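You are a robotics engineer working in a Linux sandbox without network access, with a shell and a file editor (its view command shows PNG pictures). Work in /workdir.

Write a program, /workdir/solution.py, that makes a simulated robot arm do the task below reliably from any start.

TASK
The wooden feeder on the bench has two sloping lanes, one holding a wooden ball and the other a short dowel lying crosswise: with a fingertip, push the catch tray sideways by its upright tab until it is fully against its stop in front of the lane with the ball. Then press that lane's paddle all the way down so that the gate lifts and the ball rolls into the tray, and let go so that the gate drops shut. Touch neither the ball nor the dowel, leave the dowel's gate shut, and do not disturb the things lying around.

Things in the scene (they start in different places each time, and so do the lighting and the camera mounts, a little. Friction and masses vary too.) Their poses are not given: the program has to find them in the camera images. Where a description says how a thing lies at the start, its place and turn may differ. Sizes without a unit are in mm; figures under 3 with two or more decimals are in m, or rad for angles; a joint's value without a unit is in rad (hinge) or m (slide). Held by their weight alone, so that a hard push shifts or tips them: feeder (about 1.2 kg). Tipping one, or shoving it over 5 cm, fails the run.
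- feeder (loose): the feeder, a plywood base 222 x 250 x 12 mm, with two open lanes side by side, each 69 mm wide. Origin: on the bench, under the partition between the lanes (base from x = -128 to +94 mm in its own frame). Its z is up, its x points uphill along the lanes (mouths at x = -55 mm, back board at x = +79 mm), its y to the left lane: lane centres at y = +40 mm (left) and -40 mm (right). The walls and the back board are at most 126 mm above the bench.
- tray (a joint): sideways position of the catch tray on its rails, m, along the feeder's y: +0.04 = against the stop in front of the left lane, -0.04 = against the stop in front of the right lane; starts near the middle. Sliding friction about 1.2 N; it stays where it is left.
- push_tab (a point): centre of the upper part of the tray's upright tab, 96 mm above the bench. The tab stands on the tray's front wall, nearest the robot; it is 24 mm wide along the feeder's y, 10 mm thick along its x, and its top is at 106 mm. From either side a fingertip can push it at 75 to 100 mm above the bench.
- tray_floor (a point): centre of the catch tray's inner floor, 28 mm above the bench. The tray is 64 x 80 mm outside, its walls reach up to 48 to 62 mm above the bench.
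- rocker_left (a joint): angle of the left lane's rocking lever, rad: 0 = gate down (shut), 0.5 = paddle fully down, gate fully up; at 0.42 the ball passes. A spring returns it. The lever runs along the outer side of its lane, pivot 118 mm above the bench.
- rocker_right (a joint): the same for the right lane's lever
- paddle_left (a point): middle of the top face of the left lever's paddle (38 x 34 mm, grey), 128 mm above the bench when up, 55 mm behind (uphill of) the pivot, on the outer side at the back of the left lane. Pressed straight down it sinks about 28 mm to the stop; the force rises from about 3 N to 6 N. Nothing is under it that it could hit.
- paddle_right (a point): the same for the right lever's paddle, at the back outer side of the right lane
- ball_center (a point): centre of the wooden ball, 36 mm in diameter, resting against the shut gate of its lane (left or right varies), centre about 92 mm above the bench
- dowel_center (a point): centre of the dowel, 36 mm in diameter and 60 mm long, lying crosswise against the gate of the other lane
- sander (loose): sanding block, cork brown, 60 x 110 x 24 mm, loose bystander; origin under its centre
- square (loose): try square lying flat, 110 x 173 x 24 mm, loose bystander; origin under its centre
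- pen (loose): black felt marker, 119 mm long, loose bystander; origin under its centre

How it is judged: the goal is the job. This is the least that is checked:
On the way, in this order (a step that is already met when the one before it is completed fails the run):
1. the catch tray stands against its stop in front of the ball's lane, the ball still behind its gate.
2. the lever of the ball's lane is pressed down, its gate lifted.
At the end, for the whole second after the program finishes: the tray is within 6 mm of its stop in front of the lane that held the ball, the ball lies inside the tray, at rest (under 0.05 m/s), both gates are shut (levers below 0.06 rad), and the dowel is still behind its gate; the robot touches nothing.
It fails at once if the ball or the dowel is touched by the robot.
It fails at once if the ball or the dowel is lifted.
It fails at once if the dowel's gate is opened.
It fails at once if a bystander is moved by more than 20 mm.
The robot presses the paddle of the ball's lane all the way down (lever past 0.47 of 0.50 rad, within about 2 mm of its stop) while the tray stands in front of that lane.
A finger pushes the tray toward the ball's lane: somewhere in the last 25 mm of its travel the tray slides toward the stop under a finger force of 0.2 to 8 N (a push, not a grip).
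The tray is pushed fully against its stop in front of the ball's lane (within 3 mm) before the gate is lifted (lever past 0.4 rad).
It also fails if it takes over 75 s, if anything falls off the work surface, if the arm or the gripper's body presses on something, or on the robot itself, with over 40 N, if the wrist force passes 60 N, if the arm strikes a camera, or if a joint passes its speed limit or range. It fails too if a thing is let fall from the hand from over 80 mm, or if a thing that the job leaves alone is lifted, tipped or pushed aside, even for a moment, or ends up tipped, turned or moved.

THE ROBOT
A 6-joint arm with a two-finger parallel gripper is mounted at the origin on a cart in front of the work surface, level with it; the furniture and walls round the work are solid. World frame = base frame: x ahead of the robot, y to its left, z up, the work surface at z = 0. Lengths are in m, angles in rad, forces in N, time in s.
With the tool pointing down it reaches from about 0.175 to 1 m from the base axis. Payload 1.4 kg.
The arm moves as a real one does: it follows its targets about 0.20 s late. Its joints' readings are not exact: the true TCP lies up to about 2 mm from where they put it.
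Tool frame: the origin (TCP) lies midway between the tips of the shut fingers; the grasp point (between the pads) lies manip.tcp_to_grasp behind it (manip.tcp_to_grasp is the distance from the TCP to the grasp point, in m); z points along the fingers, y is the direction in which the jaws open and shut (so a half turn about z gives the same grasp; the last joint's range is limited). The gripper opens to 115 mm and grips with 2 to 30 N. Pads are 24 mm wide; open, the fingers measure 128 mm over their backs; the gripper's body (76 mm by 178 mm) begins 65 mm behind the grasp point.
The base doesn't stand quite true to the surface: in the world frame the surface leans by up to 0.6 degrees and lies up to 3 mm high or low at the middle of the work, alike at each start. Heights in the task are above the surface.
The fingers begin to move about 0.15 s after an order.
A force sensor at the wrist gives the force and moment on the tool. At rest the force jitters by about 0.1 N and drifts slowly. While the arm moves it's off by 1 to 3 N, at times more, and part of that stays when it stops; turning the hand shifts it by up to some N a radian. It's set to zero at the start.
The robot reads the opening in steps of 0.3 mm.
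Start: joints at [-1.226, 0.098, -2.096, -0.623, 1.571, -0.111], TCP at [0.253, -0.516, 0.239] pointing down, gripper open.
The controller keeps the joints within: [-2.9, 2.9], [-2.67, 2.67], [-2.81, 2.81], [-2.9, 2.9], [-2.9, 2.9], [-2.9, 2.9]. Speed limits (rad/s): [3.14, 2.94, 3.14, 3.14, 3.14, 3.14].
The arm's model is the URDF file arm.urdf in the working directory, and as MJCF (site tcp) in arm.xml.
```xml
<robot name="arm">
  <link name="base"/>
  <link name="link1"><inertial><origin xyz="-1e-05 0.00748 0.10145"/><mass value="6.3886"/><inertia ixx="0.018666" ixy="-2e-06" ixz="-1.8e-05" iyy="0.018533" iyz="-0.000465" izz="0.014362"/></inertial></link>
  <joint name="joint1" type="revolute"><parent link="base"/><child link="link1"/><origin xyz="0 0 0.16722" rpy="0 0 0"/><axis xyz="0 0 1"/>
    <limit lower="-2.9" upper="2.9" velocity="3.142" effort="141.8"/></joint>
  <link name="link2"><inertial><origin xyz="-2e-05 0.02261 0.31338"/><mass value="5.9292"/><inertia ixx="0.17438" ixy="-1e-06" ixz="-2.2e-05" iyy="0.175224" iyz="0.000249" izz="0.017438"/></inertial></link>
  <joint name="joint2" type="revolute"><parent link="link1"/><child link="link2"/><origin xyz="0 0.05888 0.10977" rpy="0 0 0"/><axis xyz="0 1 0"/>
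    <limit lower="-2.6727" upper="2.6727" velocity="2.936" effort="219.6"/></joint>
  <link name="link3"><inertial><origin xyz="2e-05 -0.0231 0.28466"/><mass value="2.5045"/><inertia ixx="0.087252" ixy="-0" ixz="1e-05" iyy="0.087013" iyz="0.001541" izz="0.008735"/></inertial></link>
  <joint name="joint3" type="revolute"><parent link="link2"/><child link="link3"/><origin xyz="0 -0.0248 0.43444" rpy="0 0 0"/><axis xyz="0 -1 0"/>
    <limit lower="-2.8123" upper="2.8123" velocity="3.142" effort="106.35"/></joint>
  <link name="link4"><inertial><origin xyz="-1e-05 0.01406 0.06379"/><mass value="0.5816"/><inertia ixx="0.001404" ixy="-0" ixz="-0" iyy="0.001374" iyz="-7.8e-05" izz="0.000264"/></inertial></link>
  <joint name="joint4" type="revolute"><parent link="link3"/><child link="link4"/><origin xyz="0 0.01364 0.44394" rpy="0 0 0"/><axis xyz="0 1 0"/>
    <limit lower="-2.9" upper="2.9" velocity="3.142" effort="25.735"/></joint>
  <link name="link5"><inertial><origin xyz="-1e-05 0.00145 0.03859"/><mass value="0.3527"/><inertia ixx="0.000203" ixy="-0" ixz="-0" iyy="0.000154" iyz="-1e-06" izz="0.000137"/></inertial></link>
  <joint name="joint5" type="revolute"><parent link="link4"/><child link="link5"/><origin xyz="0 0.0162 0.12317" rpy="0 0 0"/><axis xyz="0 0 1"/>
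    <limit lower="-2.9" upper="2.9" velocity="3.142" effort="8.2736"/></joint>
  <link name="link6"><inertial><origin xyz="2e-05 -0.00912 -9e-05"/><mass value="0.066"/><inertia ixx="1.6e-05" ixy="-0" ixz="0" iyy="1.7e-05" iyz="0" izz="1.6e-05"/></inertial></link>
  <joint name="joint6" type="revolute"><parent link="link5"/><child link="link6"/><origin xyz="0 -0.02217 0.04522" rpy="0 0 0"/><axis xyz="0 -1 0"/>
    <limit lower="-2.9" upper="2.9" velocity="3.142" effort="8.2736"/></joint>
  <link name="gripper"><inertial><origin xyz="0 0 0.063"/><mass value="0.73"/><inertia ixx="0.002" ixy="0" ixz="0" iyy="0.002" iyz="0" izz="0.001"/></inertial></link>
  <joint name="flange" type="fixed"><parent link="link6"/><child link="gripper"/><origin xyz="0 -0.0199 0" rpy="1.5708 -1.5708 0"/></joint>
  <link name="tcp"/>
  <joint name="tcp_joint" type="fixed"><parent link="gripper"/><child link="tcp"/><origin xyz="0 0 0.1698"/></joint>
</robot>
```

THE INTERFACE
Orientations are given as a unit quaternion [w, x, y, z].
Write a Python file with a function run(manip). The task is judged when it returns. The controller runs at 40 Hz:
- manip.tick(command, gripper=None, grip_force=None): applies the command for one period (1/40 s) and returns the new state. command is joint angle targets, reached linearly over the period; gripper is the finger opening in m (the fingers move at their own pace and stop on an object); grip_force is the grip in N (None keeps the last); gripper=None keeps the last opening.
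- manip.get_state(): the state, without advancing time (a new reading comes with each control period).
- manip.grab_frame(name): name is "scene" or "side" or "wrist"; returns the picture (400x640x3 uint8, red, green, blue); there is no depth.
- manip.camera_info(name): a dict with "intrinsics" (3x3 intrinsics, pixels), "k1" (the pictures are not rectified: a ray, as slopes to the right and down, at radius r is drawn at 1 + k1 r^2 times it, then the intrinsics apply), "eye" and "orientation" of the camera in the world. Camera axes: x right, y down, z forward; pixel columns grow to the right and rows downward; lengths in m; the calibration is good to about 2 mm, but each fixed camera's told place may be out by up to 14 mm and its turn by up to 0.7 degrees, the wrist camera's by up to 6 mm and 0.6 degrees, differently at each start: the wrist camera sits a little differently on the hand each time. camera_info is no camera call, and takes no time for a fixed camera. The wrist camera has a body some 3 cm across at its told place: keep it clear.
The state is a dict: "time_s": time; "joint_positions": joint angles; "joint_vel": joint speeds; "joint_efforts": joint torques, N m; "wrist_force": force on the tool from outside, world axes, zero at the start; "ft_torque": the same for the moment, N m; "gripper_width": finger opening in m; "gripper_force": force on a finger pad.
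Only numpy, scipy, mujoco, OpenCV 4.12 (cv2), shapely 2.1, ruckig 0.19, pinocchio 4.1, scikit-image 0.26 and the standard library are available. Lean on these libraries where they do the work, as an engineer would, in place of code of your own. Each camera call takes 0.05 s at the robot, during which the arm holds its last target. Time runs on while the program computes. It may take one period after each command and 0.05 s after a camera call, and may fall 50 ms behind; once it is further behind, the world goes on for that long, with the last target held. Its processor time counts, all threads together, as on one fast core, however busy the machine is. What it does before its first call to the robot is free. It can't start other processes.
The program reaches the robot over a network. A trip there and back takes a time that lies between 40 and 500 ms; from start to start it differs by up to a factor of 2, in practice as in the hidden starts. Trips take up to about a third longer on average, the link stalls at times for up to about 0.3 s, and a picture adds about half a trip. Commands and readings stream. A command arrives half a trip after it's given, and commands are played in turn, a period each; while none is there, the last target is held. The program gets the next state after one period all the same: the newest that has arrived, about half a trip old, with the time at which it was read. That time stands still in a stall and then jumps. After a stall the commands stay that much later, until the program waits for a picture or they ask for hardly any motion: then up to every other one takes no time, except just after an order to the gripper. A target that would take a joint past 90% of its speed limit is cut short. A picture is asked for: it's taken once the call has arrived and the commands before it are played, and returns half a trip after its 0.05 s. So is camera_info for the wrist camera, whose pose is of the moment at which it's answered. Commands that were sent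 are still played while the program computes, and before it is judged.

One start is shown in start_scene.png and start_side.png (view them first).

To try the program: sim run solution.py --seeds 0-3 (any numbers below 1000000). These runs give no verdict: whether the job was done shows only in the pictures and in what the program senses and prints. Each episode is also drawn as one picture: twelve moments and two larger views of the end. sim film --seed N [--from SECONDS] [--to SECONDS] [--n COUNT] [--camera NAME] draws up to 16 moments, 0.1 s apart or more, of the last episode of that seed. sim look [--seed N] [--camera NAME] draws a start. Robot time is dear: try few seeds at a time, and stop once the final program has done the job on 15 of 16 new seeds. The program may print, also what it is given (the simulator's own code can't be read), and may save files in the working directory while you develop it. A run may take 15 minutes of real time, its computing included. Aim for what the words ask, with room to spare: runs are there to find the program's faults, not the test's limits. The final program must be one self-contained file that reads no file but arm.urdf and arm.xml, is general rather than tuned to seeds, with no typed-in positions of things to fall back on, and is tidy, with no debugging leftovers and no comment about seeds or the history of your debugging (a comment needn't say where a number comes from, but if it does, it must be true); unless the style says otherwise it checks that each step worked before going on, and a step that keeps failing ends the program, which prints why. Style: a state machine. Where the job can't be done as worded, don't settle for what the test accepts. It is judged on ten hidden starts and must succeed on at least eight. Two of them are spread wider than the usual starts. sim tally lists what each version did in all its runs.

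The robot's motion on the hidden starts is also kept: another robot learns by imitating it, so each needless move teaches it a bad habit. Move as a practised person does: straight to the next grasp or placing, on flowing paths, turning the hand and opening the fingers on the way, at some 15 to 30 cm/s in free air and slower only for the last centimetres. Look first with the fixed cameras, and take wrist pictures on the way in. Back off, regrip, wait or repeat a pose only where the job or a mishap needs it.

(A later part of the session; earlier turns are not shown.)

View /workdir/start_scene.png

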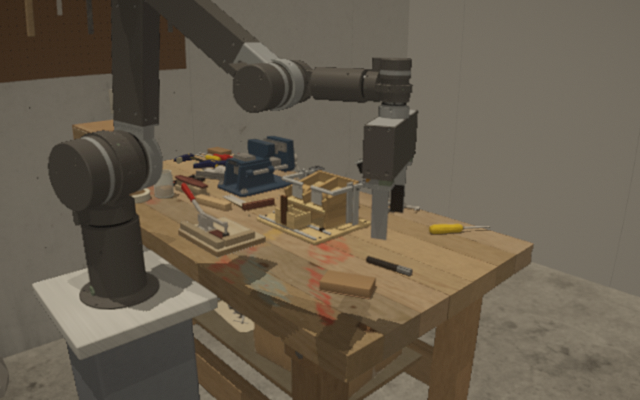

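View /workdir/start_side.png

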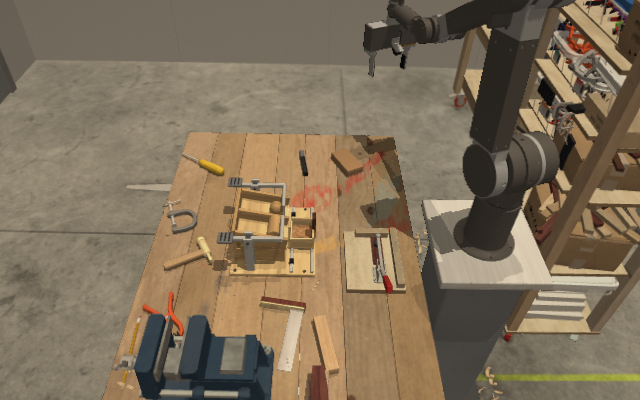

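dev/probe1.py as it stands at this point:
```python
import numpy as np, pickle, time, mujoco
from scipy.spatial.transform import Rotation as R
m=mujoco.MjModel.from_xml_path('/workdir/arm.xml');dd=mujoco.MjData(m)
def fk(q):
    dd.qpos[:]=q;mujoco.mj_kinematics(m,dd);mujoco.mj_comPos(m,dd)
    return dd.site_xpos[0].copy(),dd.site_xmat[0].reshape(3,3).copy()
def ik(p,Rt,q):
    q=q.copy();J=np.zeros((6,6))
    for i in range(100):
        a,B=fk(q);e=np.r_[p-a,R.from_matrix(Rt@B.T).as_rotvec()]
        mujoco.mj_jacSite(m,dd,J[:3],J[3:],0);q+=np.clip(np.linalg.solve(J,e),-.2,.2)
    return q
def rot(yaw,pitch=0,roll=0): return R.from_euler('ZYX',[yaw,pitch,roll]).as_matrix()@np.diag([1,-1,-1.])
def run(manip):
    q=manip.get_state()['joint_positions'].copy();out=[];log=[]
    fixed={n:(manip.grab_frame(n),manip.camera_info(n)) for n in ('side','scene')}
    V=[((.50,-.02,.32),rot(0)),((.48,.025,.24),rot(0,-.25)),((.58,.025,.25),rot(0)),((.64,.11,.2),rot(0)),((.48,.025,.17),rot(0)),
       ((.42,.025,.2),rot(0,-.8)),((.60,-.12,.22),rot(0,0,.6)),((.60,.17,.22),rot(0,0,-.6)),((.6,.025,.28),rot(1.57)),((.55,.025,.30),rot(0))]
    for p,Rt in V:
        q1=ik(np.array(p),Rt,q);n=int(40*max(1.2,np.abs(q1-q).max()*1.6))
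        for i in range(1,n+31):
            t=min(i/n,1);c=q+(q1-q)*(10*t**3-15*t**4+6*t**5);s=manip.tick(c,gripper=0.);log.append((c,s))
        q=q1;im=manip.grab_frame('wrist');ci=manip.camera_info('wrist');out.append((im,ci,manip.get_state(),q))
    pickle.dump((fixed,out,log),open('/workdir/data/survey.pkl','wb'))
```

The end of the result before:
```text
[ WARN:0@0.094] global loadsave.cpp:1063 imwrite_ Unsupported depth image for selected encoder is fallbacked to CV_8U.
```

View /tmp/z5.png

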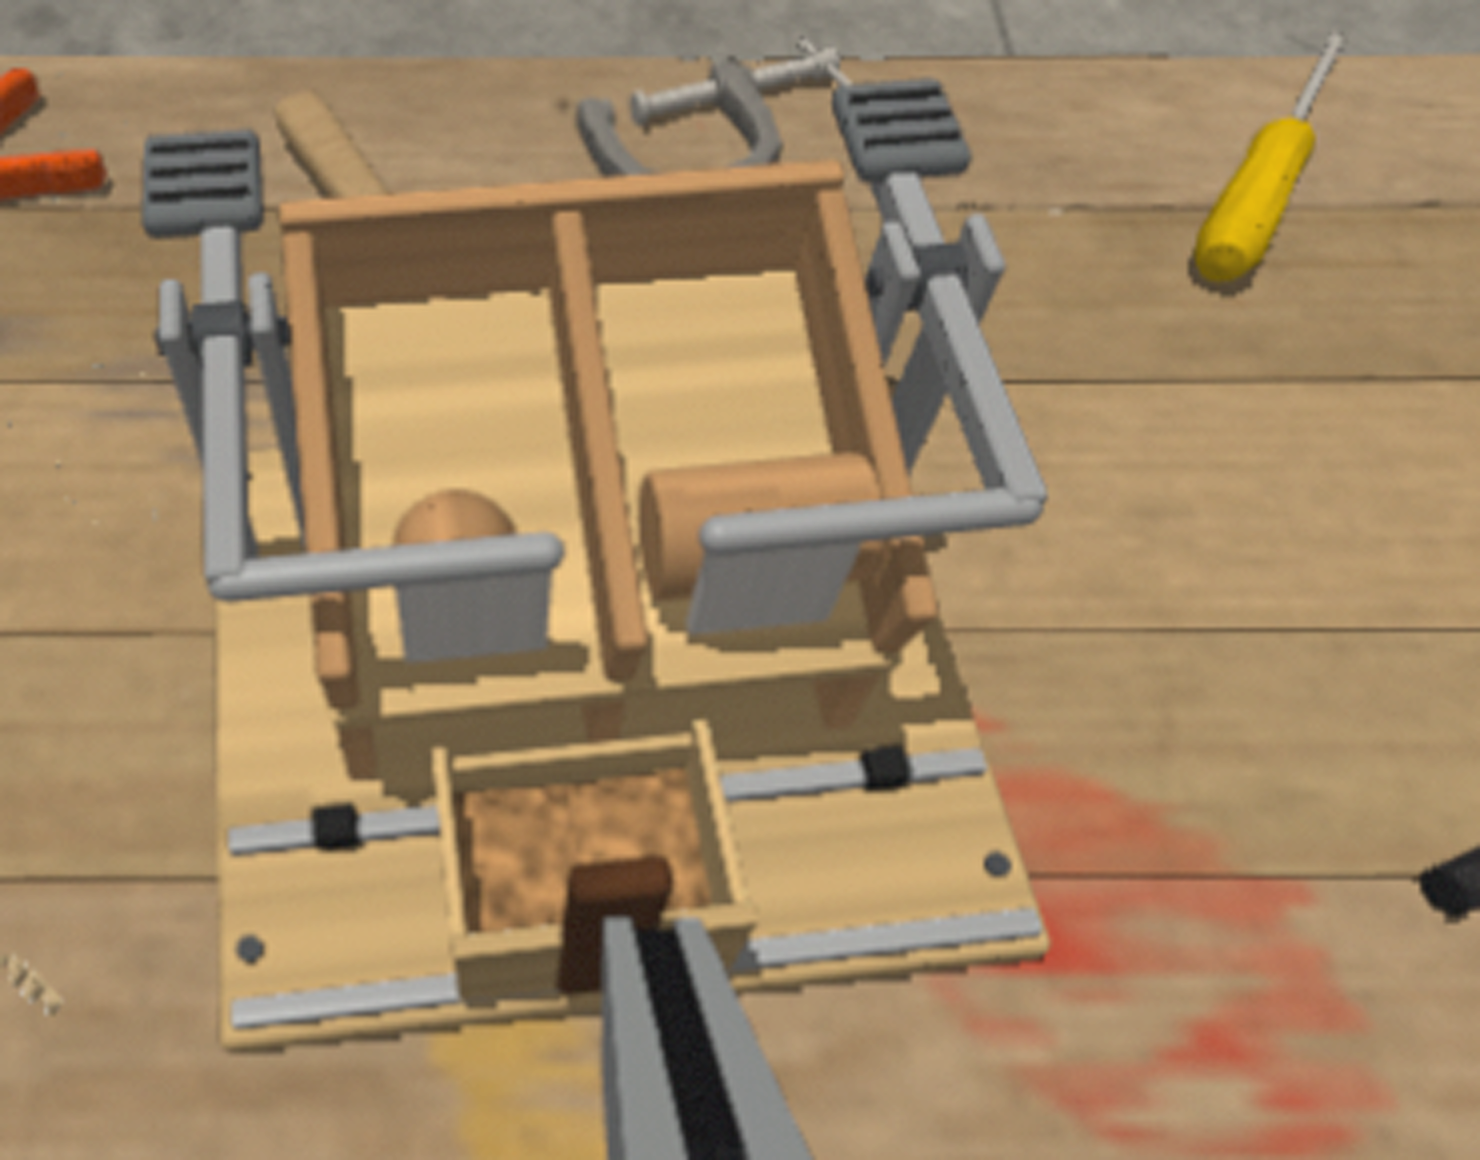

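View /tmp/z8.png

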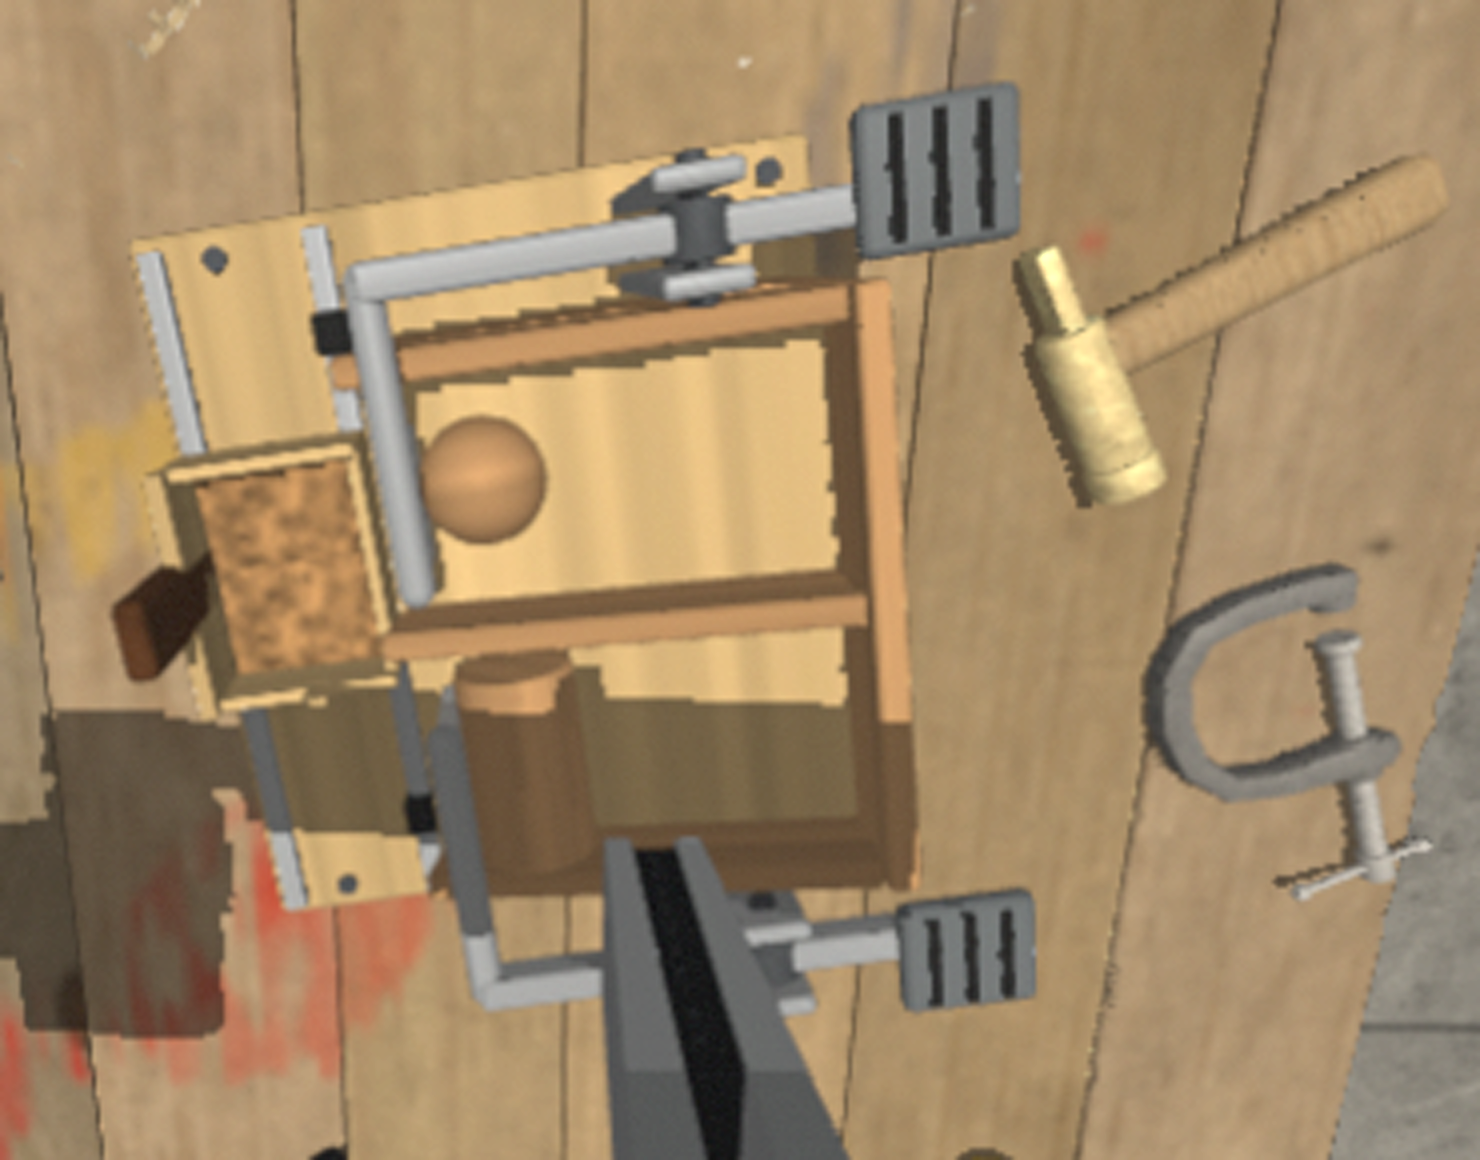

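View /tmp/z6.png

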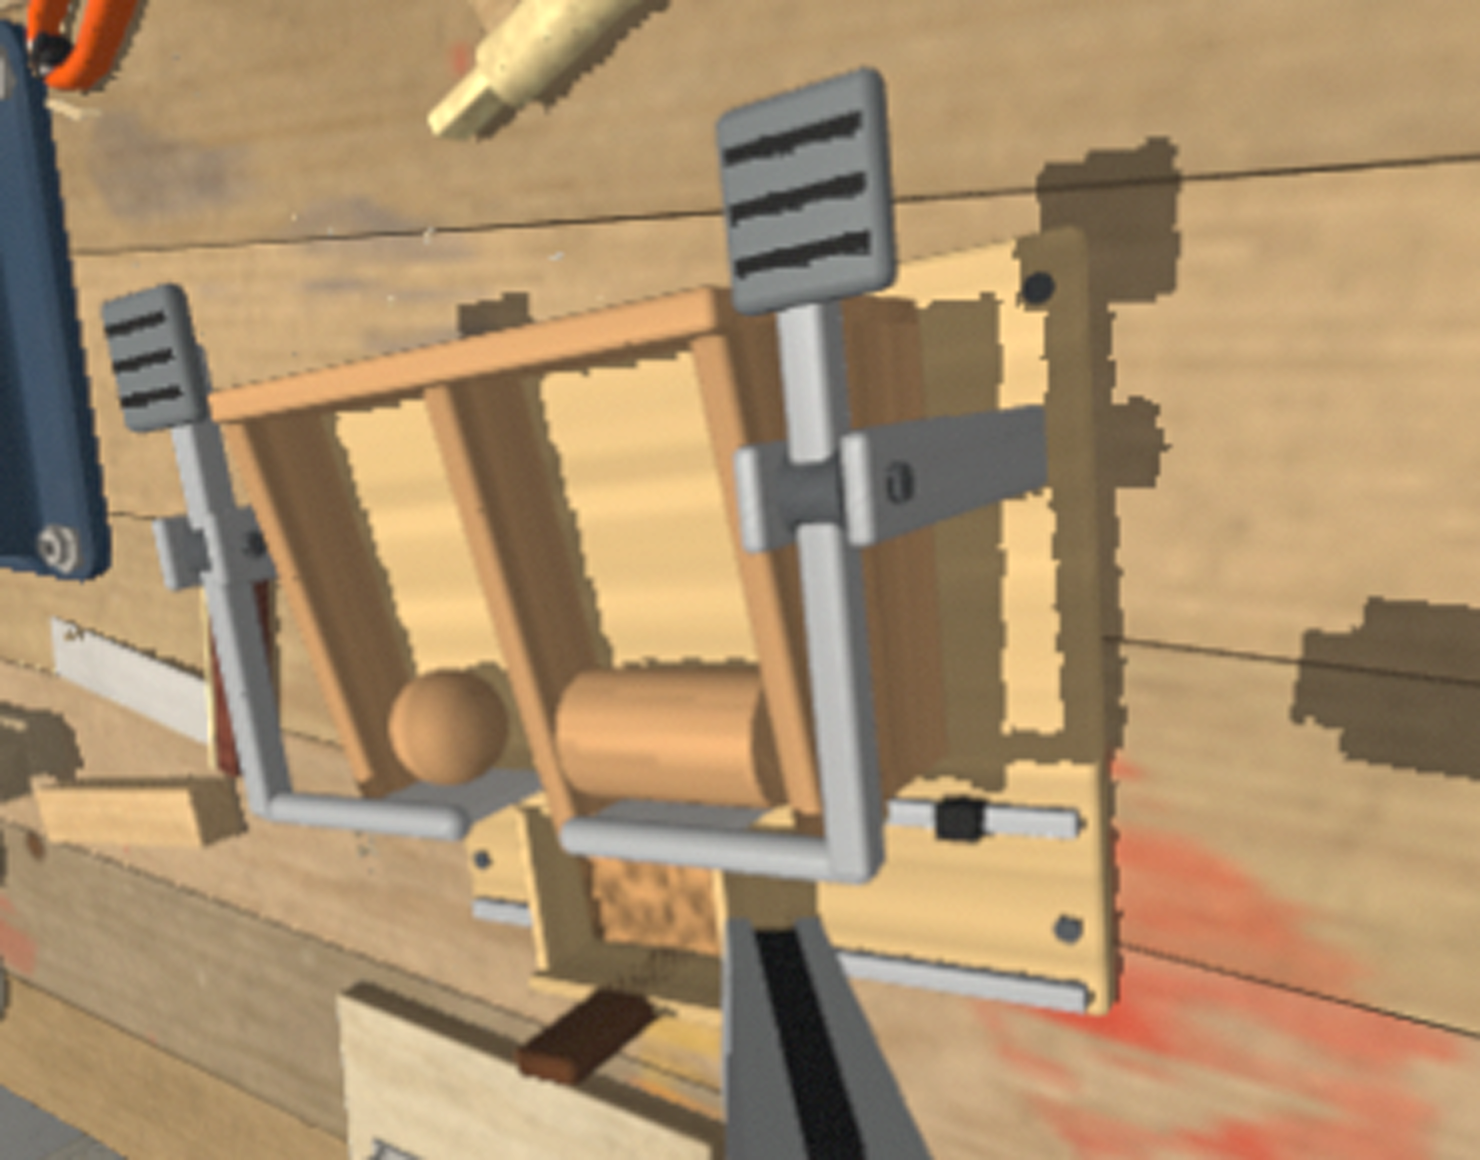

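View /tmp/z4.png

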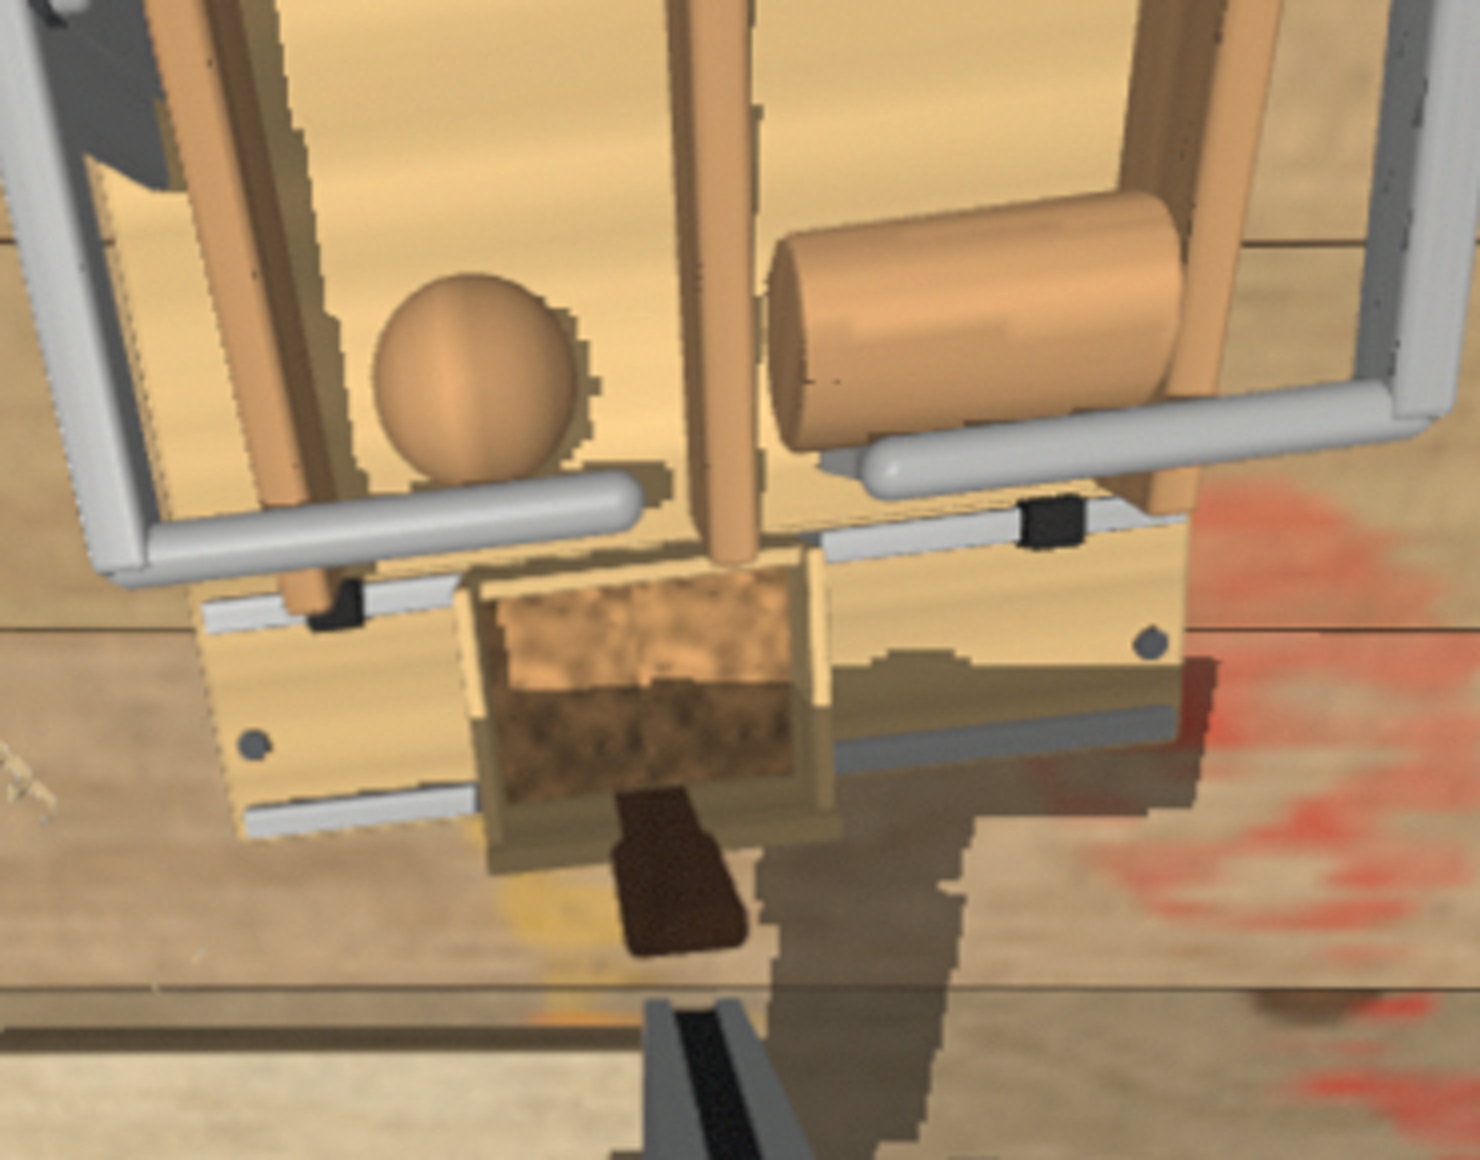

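```bash
cd /workdir; cat > dev/ba.py <<'E'
import pickle,numpy as np,sys
sys.path.insert(0,'dev')
from probe1 import fk
from scipy.spatial.transform import Rotation as R
from scipy.optimize import least_squares
np.set_printoptions(precision=2,suppress=True,linewidth=150)
f,o,l=pickle.load(open('data/survey.pkl','rb'))
off={2:(170,10),5:(190,20),8:(190,40),6:(160,20),4:(180,0)}
obs={2:dict(padL=(160,303),padR=(1186,177),hubL=(240,565),hubR=(1145,460),scrL=(365,923),scrR=(1030,853),endL=(625,857),endR=(800,838),corL=(312,888),corR=(1128,800),ballL=(536,753),frL=(358,979),frR=(1048,908),bbL=(287,352),bbR=(1063,257),postL=(182,572),postR=(1213,452)),
5:dict(padL=(200,176),padR=(903,118),scrL=(250,948),scrR=(997,864),stopL=(335,825),stopR=(886,766),endL=(545,552),endR=(720,533),bfL=(222,1042),bfR=(1049,945),frL=(233,1015),frR=(1039,920),rrL=(230,842),rrR=(984,762),tabL=(620,868),hubL=(218,318),hubR=(940,260),bbL=(280,205),bbR=(838,162),postL=(171,305),postR=(984,240),gateL=(548,646),gateR=(690,632),gate2L=(406,662),gate2R=(832,620),trfL=(457,940),trbL=(437,748)),
8:dict(padL=(940,170),padR=(970,955),scrL=(215,260),scrR=(348,884),rsL=(768,171),stopL=(330,331),stopR=(420,813),endL=(418,588),endR=(447,738),corL=(367,283),corR=(487,992),ballL=(483,479),tabL=(131,640),bfL=(132,241),brL=(805,137),bfR=(286,910),hubL=(702,230),frL=(149,254),frR=(297,905),rrL=(313,228),bbL=(888,280),postL=(699,175),trfL=(145,472),trbL=(358,443)),
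6:dict(padL=(143,360),padR=(797,197),scrL=(483,859),scrR=(1068,929),rsR=(1038,288),stopR=(960,818),endL=(450,823),endR=(578,834),ballL=(448,727),tabL=(548,1064),hubR=(812,492),rrR=(1078,824),frR=(1086,997),frL=(474,908),brR=(1080,226),bbR=(712,285),postR=(857,488)),
4:dict(scrL=(254,744),scrR=(1150,643),stopR=(1052,521),stopL=(336,605),endL=(615,500),endR=(892,468),ballL=(475,380),frL=(246,825),frR=(1175,722),rrL=(203,619),trfL=(487,874),trbL=(455,588))}
names=sorted({k[:-1] for v in obs.values() for k in v})
def res(x):
    P=dict(zip(names,x[12:].reshape(-1,3)));Rf=R.from_rotvec(x[3:6]).as_matrix();r=[]
    for i,v in obs.items():
        c=o[i][1];Rc=R.from_quat(c['orientation'],scalar_first=True).as_matrix();e=c['eye']+Rc@x[6:9];Rc=Rc@R.from_rotvec(x[9:12]).as_matrix()
        for k,uv in v.items():
            p=P[k[:-1]]*[1,1 if k[-1]=='L' else -1,1];p=Rc.T@(Rf@p+x[:3]-e);s=p[:2]/p[2];s=s*(1+c['k1']*s@s)
            r+=list((c['intrinsics']@[*s,1])[:2]-(np.array(off[i])+(np.array(uv)+.5)/4-.5))
    r+=[(P['bf'][0]+.128)*1e3,(P['bf'][2]-.012)*1e3,(P['br'][2]-.012)*1e3,(P['scr'][2]-P['rs'][2])*1e3,(P['pad'][2]-.129)*1e3]+list(x[6:9]/.02)+list(x[9:12]/.03)
    return np.array(r)
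x=np.r_[.6,.02,0,0,0,.1,np.zeros(6),np.tile([0,.05,.05],len(names))]
s=least_squares(res,x,loss='soft_l1');x=s.x
print('rms',np.sqrt(np.mean(s.fun**2)),x[:3]*1e3,np.degrees(x[3:6]),x[6:9]*1e3,np.degrees(x[9:12]))
for n,p in zip(names,x[12:].reshape(-1,3)):print(n,p*1e3)
np.save('data/ba.npy',x[:12])
# fingertip corners, view 5
c=o[5][1];p,Rt=fk(o[5][2]['joint_positions']);Rc=R.from_quat(c['orientation'],scalar_first=True).as_matrix()
print('handeye',(Rt.T@(c['eye']-p))*1e3,R.from_matrix(Rt.T@Rc).as_quat(scalar_first=True).round(5).tolist())
e=Rt.T@(c['eye']+Rc@x[6:9]-p);Rr=Rt.T@Rc@R.from_rotvec(x[9:12]).as_matrix()
for uv in ((605,918),(636,921),(680,921),(698,918)):
    d=Rr@np.linalg.solve(c['intrinsics'],[*(np.array(off[5])+(np.array(uv)+.5)/4-.5),1]);print((e-d*e[2]/d[2])*1e3)
import matplotlib;matplotlib.use('Agg');import matplotlib.pyplot as plt
C=np.array([fk(a)[0] for a,b in l]);M=np.array([fk(b['joint_positions'])[0] for a,b in l]);F=np.array([b['wrist_force'] for a,b in l]);T=np.array([b['time_s'] for a,b in l])
fig,a=plt.subplots(3,figsize=(16,11));a[0].plot(C);a[0].plot(M,'--');a[1].plot(F);a[2].plot((M-C)*1e3);a[2].set_ylim(-4,4);plt.savefig('/tmp/p.png')
E
python dev/ba.py
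```

```text
rms 1.4252970214538274 [600.19  14.59   1.94] [ 0.59 -2.41  7.88] [ -1.04   2.68 -15.15] [ 1.26  0.15 -0.52]
ball [-14.46  45.34  93.11]
bb [ 94.18  86.5  127.23]
bf [-128.    130.07   11.99]
br [103.06 132.55  11.67]
cor [-34.28 103.51 126.69]
end [-35.97  23.29 121.13]
fr [-120.95  127.65   14.35]
gate [-37.42  21.55  74.7 ]
gate2 [-39.77  63.97  77.55]
hub [ 49.59 105.39 127.54]
pad [107.18 109.71 129.34]
post [ 50.02 117.62 132.71]
rr [-62.94 127.68  13.22]
rs [ 89.98 121.88  10.59]
scr [-99.71 122.18  10.62]
stop [-63.22  92.71  17.19]
tab [-121.32   14.58  107.03]
trb [-56.55  57.53  54.1 ]
trf [-121.76   58.6    69.9 ]
handeye [  82.63  -16.72 -149.99] [0.69843, -0.10932, -0.11025, 0.69864]
[ 5.96 -2.3   0.  ]
[5.51 2.38 0.  ]
[5.57 8.99 0.  ]
[ 6.09 11.67  0.  ]
Traceback (most recent call last):
  File "/workdir/dev/ba.py", line 35, in <module>
    import matplotlib;matplotlib.use('Agg');import matplotlib.pyplot as plt
    ^^^^^^^^^^^^^^^^^
ModuleNotFoundError: No module named 'matplotlib'
```

```bash
cd /workdir; python - <<'E'
s=open('dev/ba.py').read()
s=s[:s.index('import matplotlib')]
s=s.replace("s=least_squares(res,x,loss='soft_l1');x=s.x","s=least_squares(res,x,x_scale='jac');s=least_squares(res,s.x,loss='soft_l1',x_scale='jac');x=s.x;print(s.status,s.nfev)\nk=0\nfor i,v in obs.items():\n    print(i,' '.join(f'{n}{s.fun[k+2*j:k+2*j+2].round(1)}' for j,n in enumerate(v)));k+=2*len(v)\n    print((fk(o[i][2]['joint_positions'])[0]-fk(o[i][3])[0])*1e3)")
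open('dev/ba.py','w').write(s)
E
python dev/ba.py
```

```text
2 6
2 padL[-1.4 -0.3] padR[-1.1 -5.2] hubL[-0.8 -0.4] hubR[ 0.9 -4.5] scrL[ 0.3 -0.1] scrR[ 1.9 -3.2] endL[ 0.7 -2.8] endR[ 1.8 -3.5] corL[ 1.4 -0.3] corR[ 0.8 -3.4] ballL[-0.2 -1.9] frL[0.7 0.4] frR[ 2.3 -2.9] bbL[-2.8 -0.2] bbR[ 0.5 -4. ] postL[-1.1  0. ] postR[ 0.5 -4.5]
[-0.01  0.01 -0.01]
5 padL[0.3 0.1] padR[-0.7  1.7] scrL[0.3 1. ] scrR[-0.1 -0.4] stopL[0.  0.4] stopR[-0.1 -0.4] endL[ 1.1 -0. ] endR[0.6 0.5] bfL[1.4 0.6] bfR[ 0.3 -0.9] frL[0.1 0.8] frR[-0.1 -0.3] rrL[-0.2  0.2] rrR[-0.7 -1.1] tabL[3.3 0.6] hubL[1.  0.4] hubR[-0.8  0.2] bbL[0.3 0.4] bbR[-0.2  0.6] postL[0.8 0.8] postR[-0.3  0.5] gateL[0.  0.1] gateR[-0.  -0.1] gate2L[0.  0.3] gate2R[-0.  -0.3] trfL[-0.2 -0.2] trbL[-0.1 -0.2]
[ 0.    0.   -0.01]
8 padL[0.7 1.4] padR[-2.4  5.3] scrL[ 1.7 -2.6] scrR[-1.5  0. ] rsL[2.9 0.2] stopL[ 1.8 -1.5] stopR[-0.3  0.6] endL[-1.8 -0.5] endR[-2.9  1. ] corL[-0.2  0.2] corR[-2.3  0.6] ballL[0.1 0.5] tabL[ 1.2 -1. ] bfL[ 0.8 -1.1] brL[ 3.5 -1.6] bfR[-2.4 -0. ] hubL[-0.4 -0.1] frL[ 1.4 -3.2] frR[-1.5  0.2] rrL[ 2.4 -2.6] bbL[-0.   1.1] postL[ 0.3 -0.2] trfL[-0.5 -0.9] trbL[-0.5 -0.9]
[-0.01  0.01 -0.01]
6 padL[-1.3 -0.1] padR[0.7 1.8] scrL[-1.9  0.1] scrR[-0.2  1.5] rsR[0.3 1. ] stopR[-0.2  1.3] endL[-0.4 -0. ] endR[-0.8  0.6] ballL[-0.7 -0.6] tabL[-1.4  0.2] hubR[-0.5  2.1] rrR[0.2 0.8] frR[-0.2  2.1] frL[-1.5 -0.1] brR[-0.6  1.6] bbR[-0.3  2.4] postR[-0.9  2.2]
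[ 0.    0.01 -0.  ]
4 scrL[1.6 1.2] scrR[-0.7 -2.2] stopR[-1.  -1.7] stopL[0.2 1. ] endL[-0.2  0.2] endR[-1.5 -1. ] ballL[0.2 1.8] frL[1.9 0.5] frR[-0.9 -2.8] rrL[1.6 0.8] trfL[ 1.1 -0.2] trbL[ 0.7 -0.2]
[ 0.01 -0.01 -0.  ]
rms 1.42529698204062 [600.19  14.59   1.94] [ 0.59 -2.41  7.88] [ -1.04   2.68 -15.15] [ 1.26  0.15 -0.52]
ball [-14.46  45.34  93.11]
bb [ 94.18  86.5  127.23]
bf [-128.    130.07   11.99]
br [103.06 132.55  11.67]
cor [-34.28 103.51 126.69]
end [-35.97  23.29 121.13]
fr [-120.95  127.65   14.35]
gate [-37.42  21.55  74.7 ]
gate2 [-39.77  63.97  77.55]
hub [ 49.59 105.39 127.54]
pad [107.18 109.71 129.34]
post [ 50.02 117.62 132.71]
rr [-62.94 127.68  13.22]
rs [ 89.98 121.88  10.59]
scr [-99.71 122.18  10.62]
stop [-63.22  92.71  17.19]
tab [-121.32   14.58  107.03]
trb [-56.55  57.53  54.1 ]
trf [-121.76   58.6    69.9 ]
handeye [  82.63  -16.72 -149.99] [0.69843, -0.10932, -0.11025, 0.69864]
[ 5.96 -2.3   0.  ]
[5.51 2.38 0.  ]
[5.57 8.99 0.  ]
[ 6.09 11.67  0.  ]
```

```bash
cd /workdir; python - <<'E'
s=open('dev/ba.py').read()
s=s[:s.index('def res(x)')]+'''
V=list(obs);x0=np.load('data/ba.npy');Rf=R.from_rotvec([0,0,x0[5]]).as_matrix();tf=x0[:3]
def res(x):
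    P=dict(zip(names,x[30:].reshape(-1,3)));r=[]
    for j,(i,v) in enumerate(obs.items()):
        c=o[i][1];Rc=R.from_quat(c['orientation'],scalar_first=True).as_matrix();e=c['eye']+x[6*j:6*j+3];Rc=R.from_rotvec(x[6*j+3:6*j+6]).as_matrix()@Rc
        for k,uv in v.items():
            p=P[k[:-1]]*[1,1 if k[-1]=='L' else -1,1];p=Rc.T@(Rf@p+tf-e);s=p[:2]/p[2];s=s*(1+c['k1']*s@s)
            r+=list((c['intrinsics']@[*s,1])[:2]-(np.array(off[i])+(np.array(uv)+.5)/4-.5))
    r+=[(P['bf'][0]+.128)*1e3,(P['bf'][2]-.012)*1e3,(P['br'][2]-.012)*1e3,(P['scr'][2]-P['rs'][2])*1e3,(P['pad'][2]-.129)*1e3,(P['bf'][1]-.125)*3e3,(P['br'][0]-.094)*1e3]
    return np.array(r)
x=np.r_[np.zeros(30),np.tile([0,.05,.05],len(names))]
s=least_squares(res,x,x_scale='jac');x=s.x
print('rms',np.sqrt(np.mean(s.fun**2)))
for j,i in enumerate(V):print(i,x[6*j:6*j+3]*1e3,np.degrees(x[6*j+3:6*j+6]),o[i][3])
for n,p in zip(names,x[30:].reshape(-1,3)):print(n,p*1e3)
'''
open('dev/ba2.py','w').write(s)
E
python dev/ba2.py
```

View /workdir/pics/film_3_0.png

```text
rms 0.3415927026824352
2 [9.34 3.76 0.92] [-0.45  0.74  1.48] [-0.07  0.09 -2.07 -0.59  1.57 -0.07]
5 [ 6.04 -2.33  5.56] [-0.46  0.39  0.96] [-0.15  0.44 -2.79 -2.46  1.68 -0.1 ]
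8 [-1.21  2.59  3.97] [ 0.58  0.3  -0.4 ] [-0.07  0.1  -1.99 -0.51  1.57 -1.64]
6 [3.08 2.92 3.06] [-0.47  0.72 -0.74] [-0.48  0.27 -1.9  -0.29  2.1  -0.56]
4 [7.23 1.97 0.94] [-0.51  0.64  1.43] [-0.08  0.02 -2.38 -0.84  1.57 -0.08]
ball [-20.89  43.26  94.88]
bb [ 84.42  82.51 125.92]
bf [-127.68  125.04   12.03]
br [ 93.68 125.79  11.74]
cor [-40.51 100.6  123.8 ]
end [-41.75  22.07 120.87]
fr [-121.35  120.96   18.46]
gate [-44.45  20.26  78.52]
gate2 [-46.46  60.24  80.76]
hub [ 40.96 100.97 126.34]
pad [ 96.46 105.23 129.23]
post [ 41.37 112.79 131.27]
rr [-67.12 121.07  17.66]
rs [ 80.22 116.29  15.  ]
scr [-101.12  115.83   14.96]
stop [-66.8   87.77  21.01]
tab [-123.94   15.27  107.7 ]
trb [-60.92  54.54  55.28]
trf [-123.26   55.29   68.45]
```

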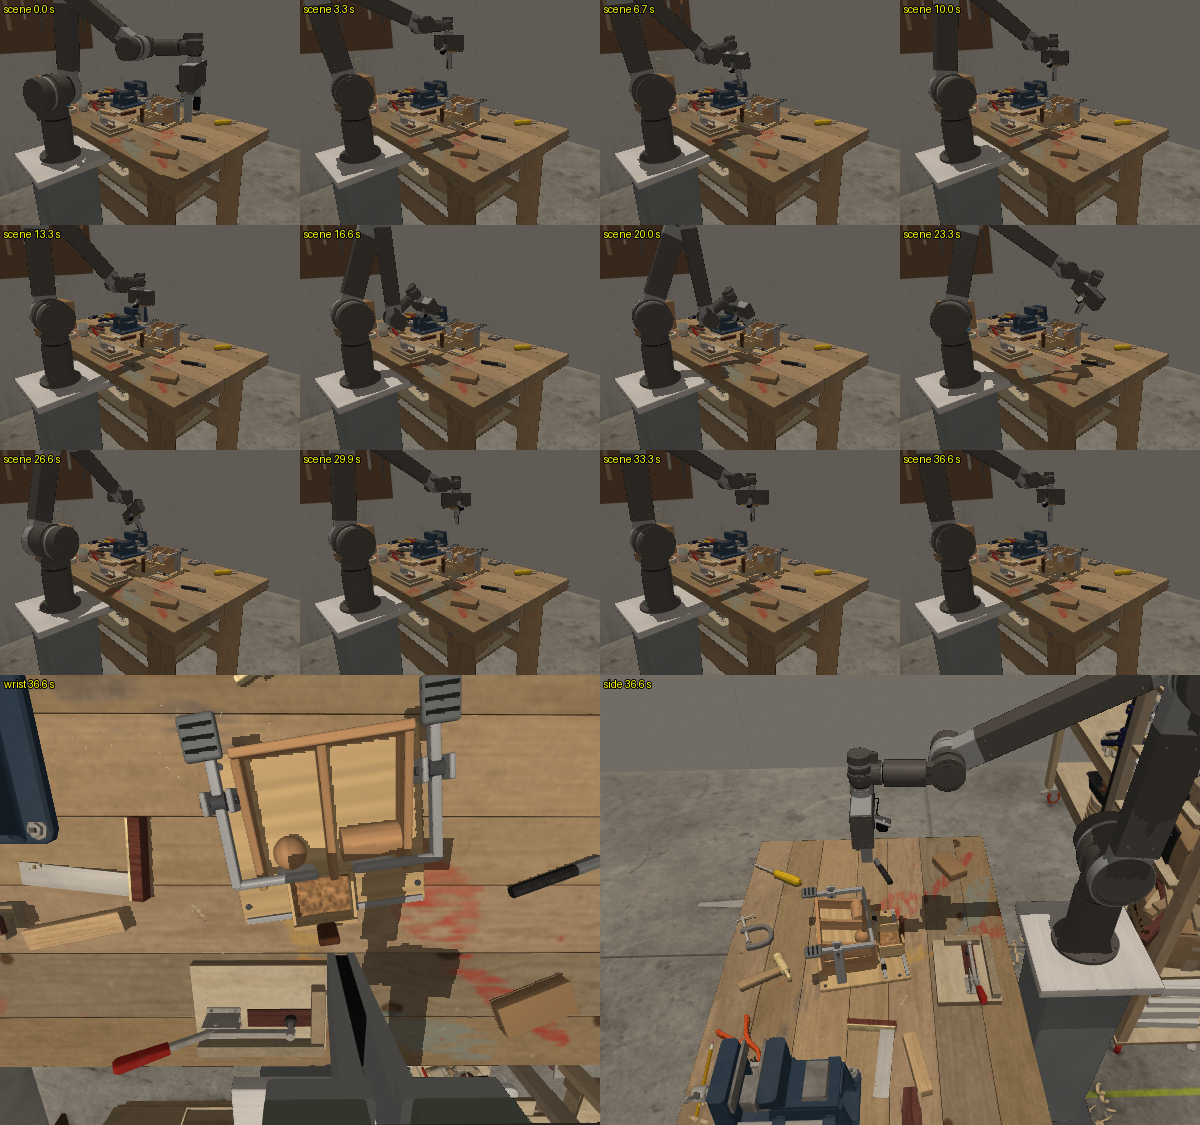

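```bash
cd /workdir; cat > dev/b.py <<'E'
import pickle,numpy as np,sys
sys.path.insert(0,'dev')
from probe1 import fk
np.set_printoptions(precision=1,suppress=True,linewidth=150)
f,o,l=pickle.load(open('data/survey.pkl','rb'))
for k,(c,s) in enumerate(l):
    if (k<130 and k%3==0) or (500<k<620 and k%3==0): print(k,round(s['time_s'],3),fk(c)[0]*1e3,fk(s['joint_positions'])[0]*1e3,s['wrist_force'],round(s['gripper_width'],4))
E
python dev/b.py
```

```text
0 0.717 [ 253.1 -516.2  238.5] [ 253.1 -516.2  238.5] [-0.  -0.1  0. ] 0.1152
3 0.808 [ 254.1 -515.6  238.6] [ 253.1 -516.2  238.5] [ 0.  -0.1  0. ] 0.1152
6 0.875 [ 258.1 -513.   239.4] [ 253.1 -516.2  238.5] [ 0. -0.  0.] 0.1152
9 0.992 [ 266.7 -507.4  240.9] [ 253.1 -516.2  238.5] [ 0. -0.  0.] 0.1152
12 1.058 [ 280.5 -497.9  243.4] [ 253.1 -516.2  238.5] [-0.  -0.1 -0.1] 0.1152
15 1.133 [ 299.5 -483.6  247. ] [ 253.1 -516.2  238.5] [ 0.  -0.1 -0. ] 0.1152
18 1.192 [ 323.  -464.1  251.5] [ 253.4 -516.1  238.6] [-0.2 -0.2 -0.1] 0.1106
21 1.258 [ 349.8 -439.   256.9] [ 255.1 -515.2  238.9] [-0.6 -0.3 -0. ] 0.1016
24 1.35 [ 378.3 -408.1  263. ] [ 261.3 -511.4  240.2] [-1.1 -0.1 -1. ] 0.0876
27 1.4 [ 406.5 -371.9  269.7] [ 267.3 -507.6  241.4] [-1.   0.5 -0.6] 0.0797
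30 1.492 [ 432.8 -331.4  276.5] [ 283.6 -496.2  244.2] [-0.7 -0.  -0.1] 0.0649
33 1.558 [ 455.5 -287.8  283.4] [ 299.7 -483.9  247.2] [-2.  -0.1  0. ] 0.0544
36 1.625 [ 473.8 -243.1  290.1] [ 319.2 -467.9  250.9] [-1.2  0.3  0.6] 0.0439
39 1.733 [ 487.3 -199.   296.4] [ 356.3 -433.   258.5] [-0.5  0.1 -0.2] 0.0265
42 1.817 [ 496.1 -157.5  302.1] [ 385.1 -400.7  265.2] [-1.4  0.5 -0.9] 0.0134
45 1.85 [ 500.9 -120.2  307.1] [ 395.4 -387.8  267.8] [-0.9 -0.8 -0.5] 0.0081
48 1.95 [502.9 -88.4 311.2] [ 425.6 -344.2  275.2] [-0.7 -0.8 -0.9] 0.0009
51 2.033 [502.9 -62.7 314.5] [ 449.7 -301.1  282. ] [-1.1 -0.2  0.1] 0.0006
54 2.092 [502.1 -43.6 317. ] [ 464.5 -268.6  287.1] [-2.3 -0.2 -0.3] 0.0006
57 2.183 [501.1 -30.7 318.6] [ 483.  -216.6  295. ] [-3.8 -0.2 -0.6] 0.0006
60 2.225 [500.4 -23.4 319.6] [ 489.2 -193.4  298.4] [-3.6 -0.8  0.5] 0.0006
63 2.333 [500.1 -20.5 319.9] [ 499.6 -137.7  306.2] [-3.1  1.   0.1] 0.0006
66 2.383 [500. -20. 320.] [ 502.  -115.   309.3] [-4.2 -0.9 -0.7] 0.0006
69 2.467 [500. -20. 320.] [503.5 -82.7 313.6] [-4.1 -0.2  0.1] 0.0006
72 2.55 [500. -20. 320.] [503.3 -57.8 316.8] [-4.4 -0.7 -0. ] 0.0006
75 2.625 [500. -20. 320.] [502.5 -41.7 318.9] [-4.4 -1.1 -0.2] 0.0006
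78 2.667 [500. -20. 320.] [502.  -35.2 319.7] [-4.6 -0.7 -0.2] 0.0006
81 2.783 [500. -20. 320.] [500.9 -25.1 320.5] [-4.2 -1.2 -0.7] 0.0006
84 2.825 [500. -20. 320.] [500.7 -23.5 320.4] [-4.8 -1.4  0.1] 0.0006
87 2.925 [500. -20. 320.] [500.3 -21.9 319.9] [-4.3 -1.7 -0.2] 0.0006
90 2.958 [500. -20. 320.] [500.2 -21.6 319.8] [-4.5 -1.6  0. ] 0.0006
93 3.083 [500. -20. 320.] [500.1 -21.1 319.7] [-4.2 -1.6 -0.2] 0.0006
96 3.142 [500. -20. 320.] [500.1 -20.9 319.7] [-4.3 -1.8 -0.3] 0.0006
99 3.917 [500.  -19.9 319.8] [500. -20. 320.] [-4.7 -1.7 -0.2] 0.0006
102 3.958 [500.2 -19.3 318.4] [500. -20. 320.] [-4.6 -1.8 -0.1] 0.0006
105 4.067 [500.5 -18.  315.2] [500. -20. 320.] [-4.7 -1.7 -0. ] 0.0006
108 4.142 [500.8 -15.6 309.9] [500. -20. 320.] [-4.8 -1.8 -0.2] 0.0006
111 4.208 [501.  -12.3 302.7] [500. -20. 320.] [-4.6 -1.8 -0.1] 0.0006
114 4.292 [500.7  -8.2 294. ] [499.8 -19.9 319.6] [-4.6 -1.8 -0.3] 0.0006
117 4.358 [499.7  -3.3 284.5] [500.1 -19.6 319.3] [-4.7 -1.9 -0.5] 0.0006
120 4.442 [497.7   1.9 274.9] [500.6 -18.8 318. ] [-4.5 -2.  -0. ] 0.0006
123 4.517 [495.    7.3 265.8] [501.  -17.4 315.1] [-4.6 -1.9  0. ] 0.0006
126 4.567 [491.6  12.3 257.8] [501.3 -16.  312.1] [-4.2 -1.7 -0.2] 0.0006
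129 4.667 [488.1  16.7 251.3] [501.3 -12.4 303.9] [-4.6 -2.3 -0.5] 0.0006
501 16.633 [421.8  24.8 198.3] [446.6  22.1 174.4] [-3.5 -1.3 -2.5] 0.0006
504 16.708 [420.7  24.9 199.3] [441.4  22.6 178.9] [-3.7 -1.1 -2.4] 0.0006
507 16.808 [420.2  25.  199.8] [435.4  23.2 184.6] [-3.2 -1.5 -2.1] 0.0006
510 16.867 [420.  25. 200.] [432.3  23.5 187.6] [-3.  -2.  -2.2] 0.0006
513 16.942 [420.  25. 200.] [428.7  23.9 191. ] [-3.3 -2.1 -2.9] 0.0006
516 17.025 [420.  25. 200.] [425.6  24.3 194. ] [-3.5 -1.5 -1.9] 0.0006
519 17.1 [420.  25. 200.] [423.4  24.5 196. ] [-3.  -1.6 -2.3] 0.0006
522 17.175 [420.  25. 200.] [422.   24.7 197.6] [-3.4 -1.6 -2.5] 0.0006
525 17.25 [420.  25. 200.] [421.2  24.8 198.7] [-3.4 -1.8 -2.6] 0.0006
528 17.3 [420.  25. 200.] [420.8  24.9 199.3] [-3.4 -1.8 -2.8] 0.0006
531 17.4 [420.  25. 200.] [420.5  24.9 199.9] [-3.3 -2.  -2.7] 0.0006
534 17.475 [420.  25. 200.] [420.4  25.  200.1] [-3.2 -2.  -2.9] 0.0006
537 17.558 [420.  25. 200.] [420.2  25.  200.2] [-3.3 -2.2 -3. ] 0.0006
540 17.583 [420.  25. 200.] [420.2  25.  200.2] [-3.3 -2.1 -3. ] 0.0006
543 18.367 [420.  25. 200.] [420.  25. 200.] [-3.3 -2.  -2.9] 0.0006
546 18.375 [420.1  25.  199.9] [420.  25. 200.] [-3.3 -1.9 -2.9] 0.0006
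549 18.542 [420.5  24.9 199.6] [420.  25. 200.] [-3.3 -2.  -2.9] 0.0006
552 18.617 [421.3  24.6 199. ] [420.  25. 200.] [-3.3 -2.  -2.8] 0.0006
555 18.683 [422.8  24.2 197.8] [420.  25. 200.] [-3.3 -2.  -2.9] 0.0006
558 18.758 [425.   23.6 196.1] [420.  25. 200.] [-3.3 -2.  -2.9] 0.0006
561 18.808 [428.   22.7 193.8] [420.  25. 200.] [-3.2 -2.  -2.9] 0.0006
564 18.858 [431.9  21.6 190.8] [420.  25. 200.] [-3.3 -1.9 -2.9] 0.0006
567 18.958 [436.8  20.1 187.1] [420.   25.  199.6] [-3.2 -1.9 -2.8] 0.0006
570 19.058 [442.5  18.3 182.9] [420.9  24.7 198.3] [-3.3 -2.  -2.6] 0.0006
573 19.125 [449.2  16.1 178. ] [422.3  24.3 197. ] [-3.6 -1.9 -2.3] 0.0006
576 19.208 [456.7  13.4 172.8] [424.8  23.6 195.1] [-3.6 -1.4 -2.2] 0.0006
579 19.283 [464.9  10.4 167.1] [427.9  22.8 192.9] [-4.  -1.6 -2.8] 0.0006
582 19.35 [473.8   6.9 161.3] [431.3  21.8 190.5] [-3.7 -2.  -3.2] 0.0006
585 19.383 [483.3   3.  155.5] [433.2  21.2 189.1] [-3.7 -1.7 -2.8] 0.0006
588 19.508 [493.1  -1.4 149.7] [441.9  18.5 182.7] [-3.5 -1.8 -2.1] 0.0006
591 19.575 [503.1  -6.2 144.3] [447.6  16.6 178.5] [-3.4 -1.7 -2.1] 0.0006
594 19.642 [513.2 -11.4 139.4] [453.9  14.5 174. ] [-3.9 -1.1 -2.2] 0.0006
597 19.725 [523.3 -17.  135. ] [462.6  11.3 167.9] [-4.3 -1.4 -2. ] 0.0006
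600 19.792 [533.1 -22.9 131.5] [470.2   8.4 162.9] [-4.3 -1.5 -2.4] 0.0006
603 19.875 [542.5 -29.2 128.9] [480.3   4.3 156.4] [-4.8 -2.2 -2.7] 0.0006
606 19.958 [551.5 -35.6 127.4] [490.9  -0.4 150.1] [-4.1 -1.9 -1.4] 0.0006
609 20.033 [559.8 -42.2 126.9] [500.8  -5.1 144.6] [-4.5 -1.7 -2. ] 0.0006
612 20.108 [567.4 -48.8 127.6] [510.8 -10.2 139.6] [-3.6 -2.5 -1.7] 0.0006
615 20.192 [574.3 -55.5 129.4] [521.9 -16.3 134.7] [-4.3 -1.7 -1. ] 0.0006
618 20.258 [580.3 -62.  132.2] [530.5 -21.5 131.5] [-4.1 -1.8 -1.2] 0.0006
```

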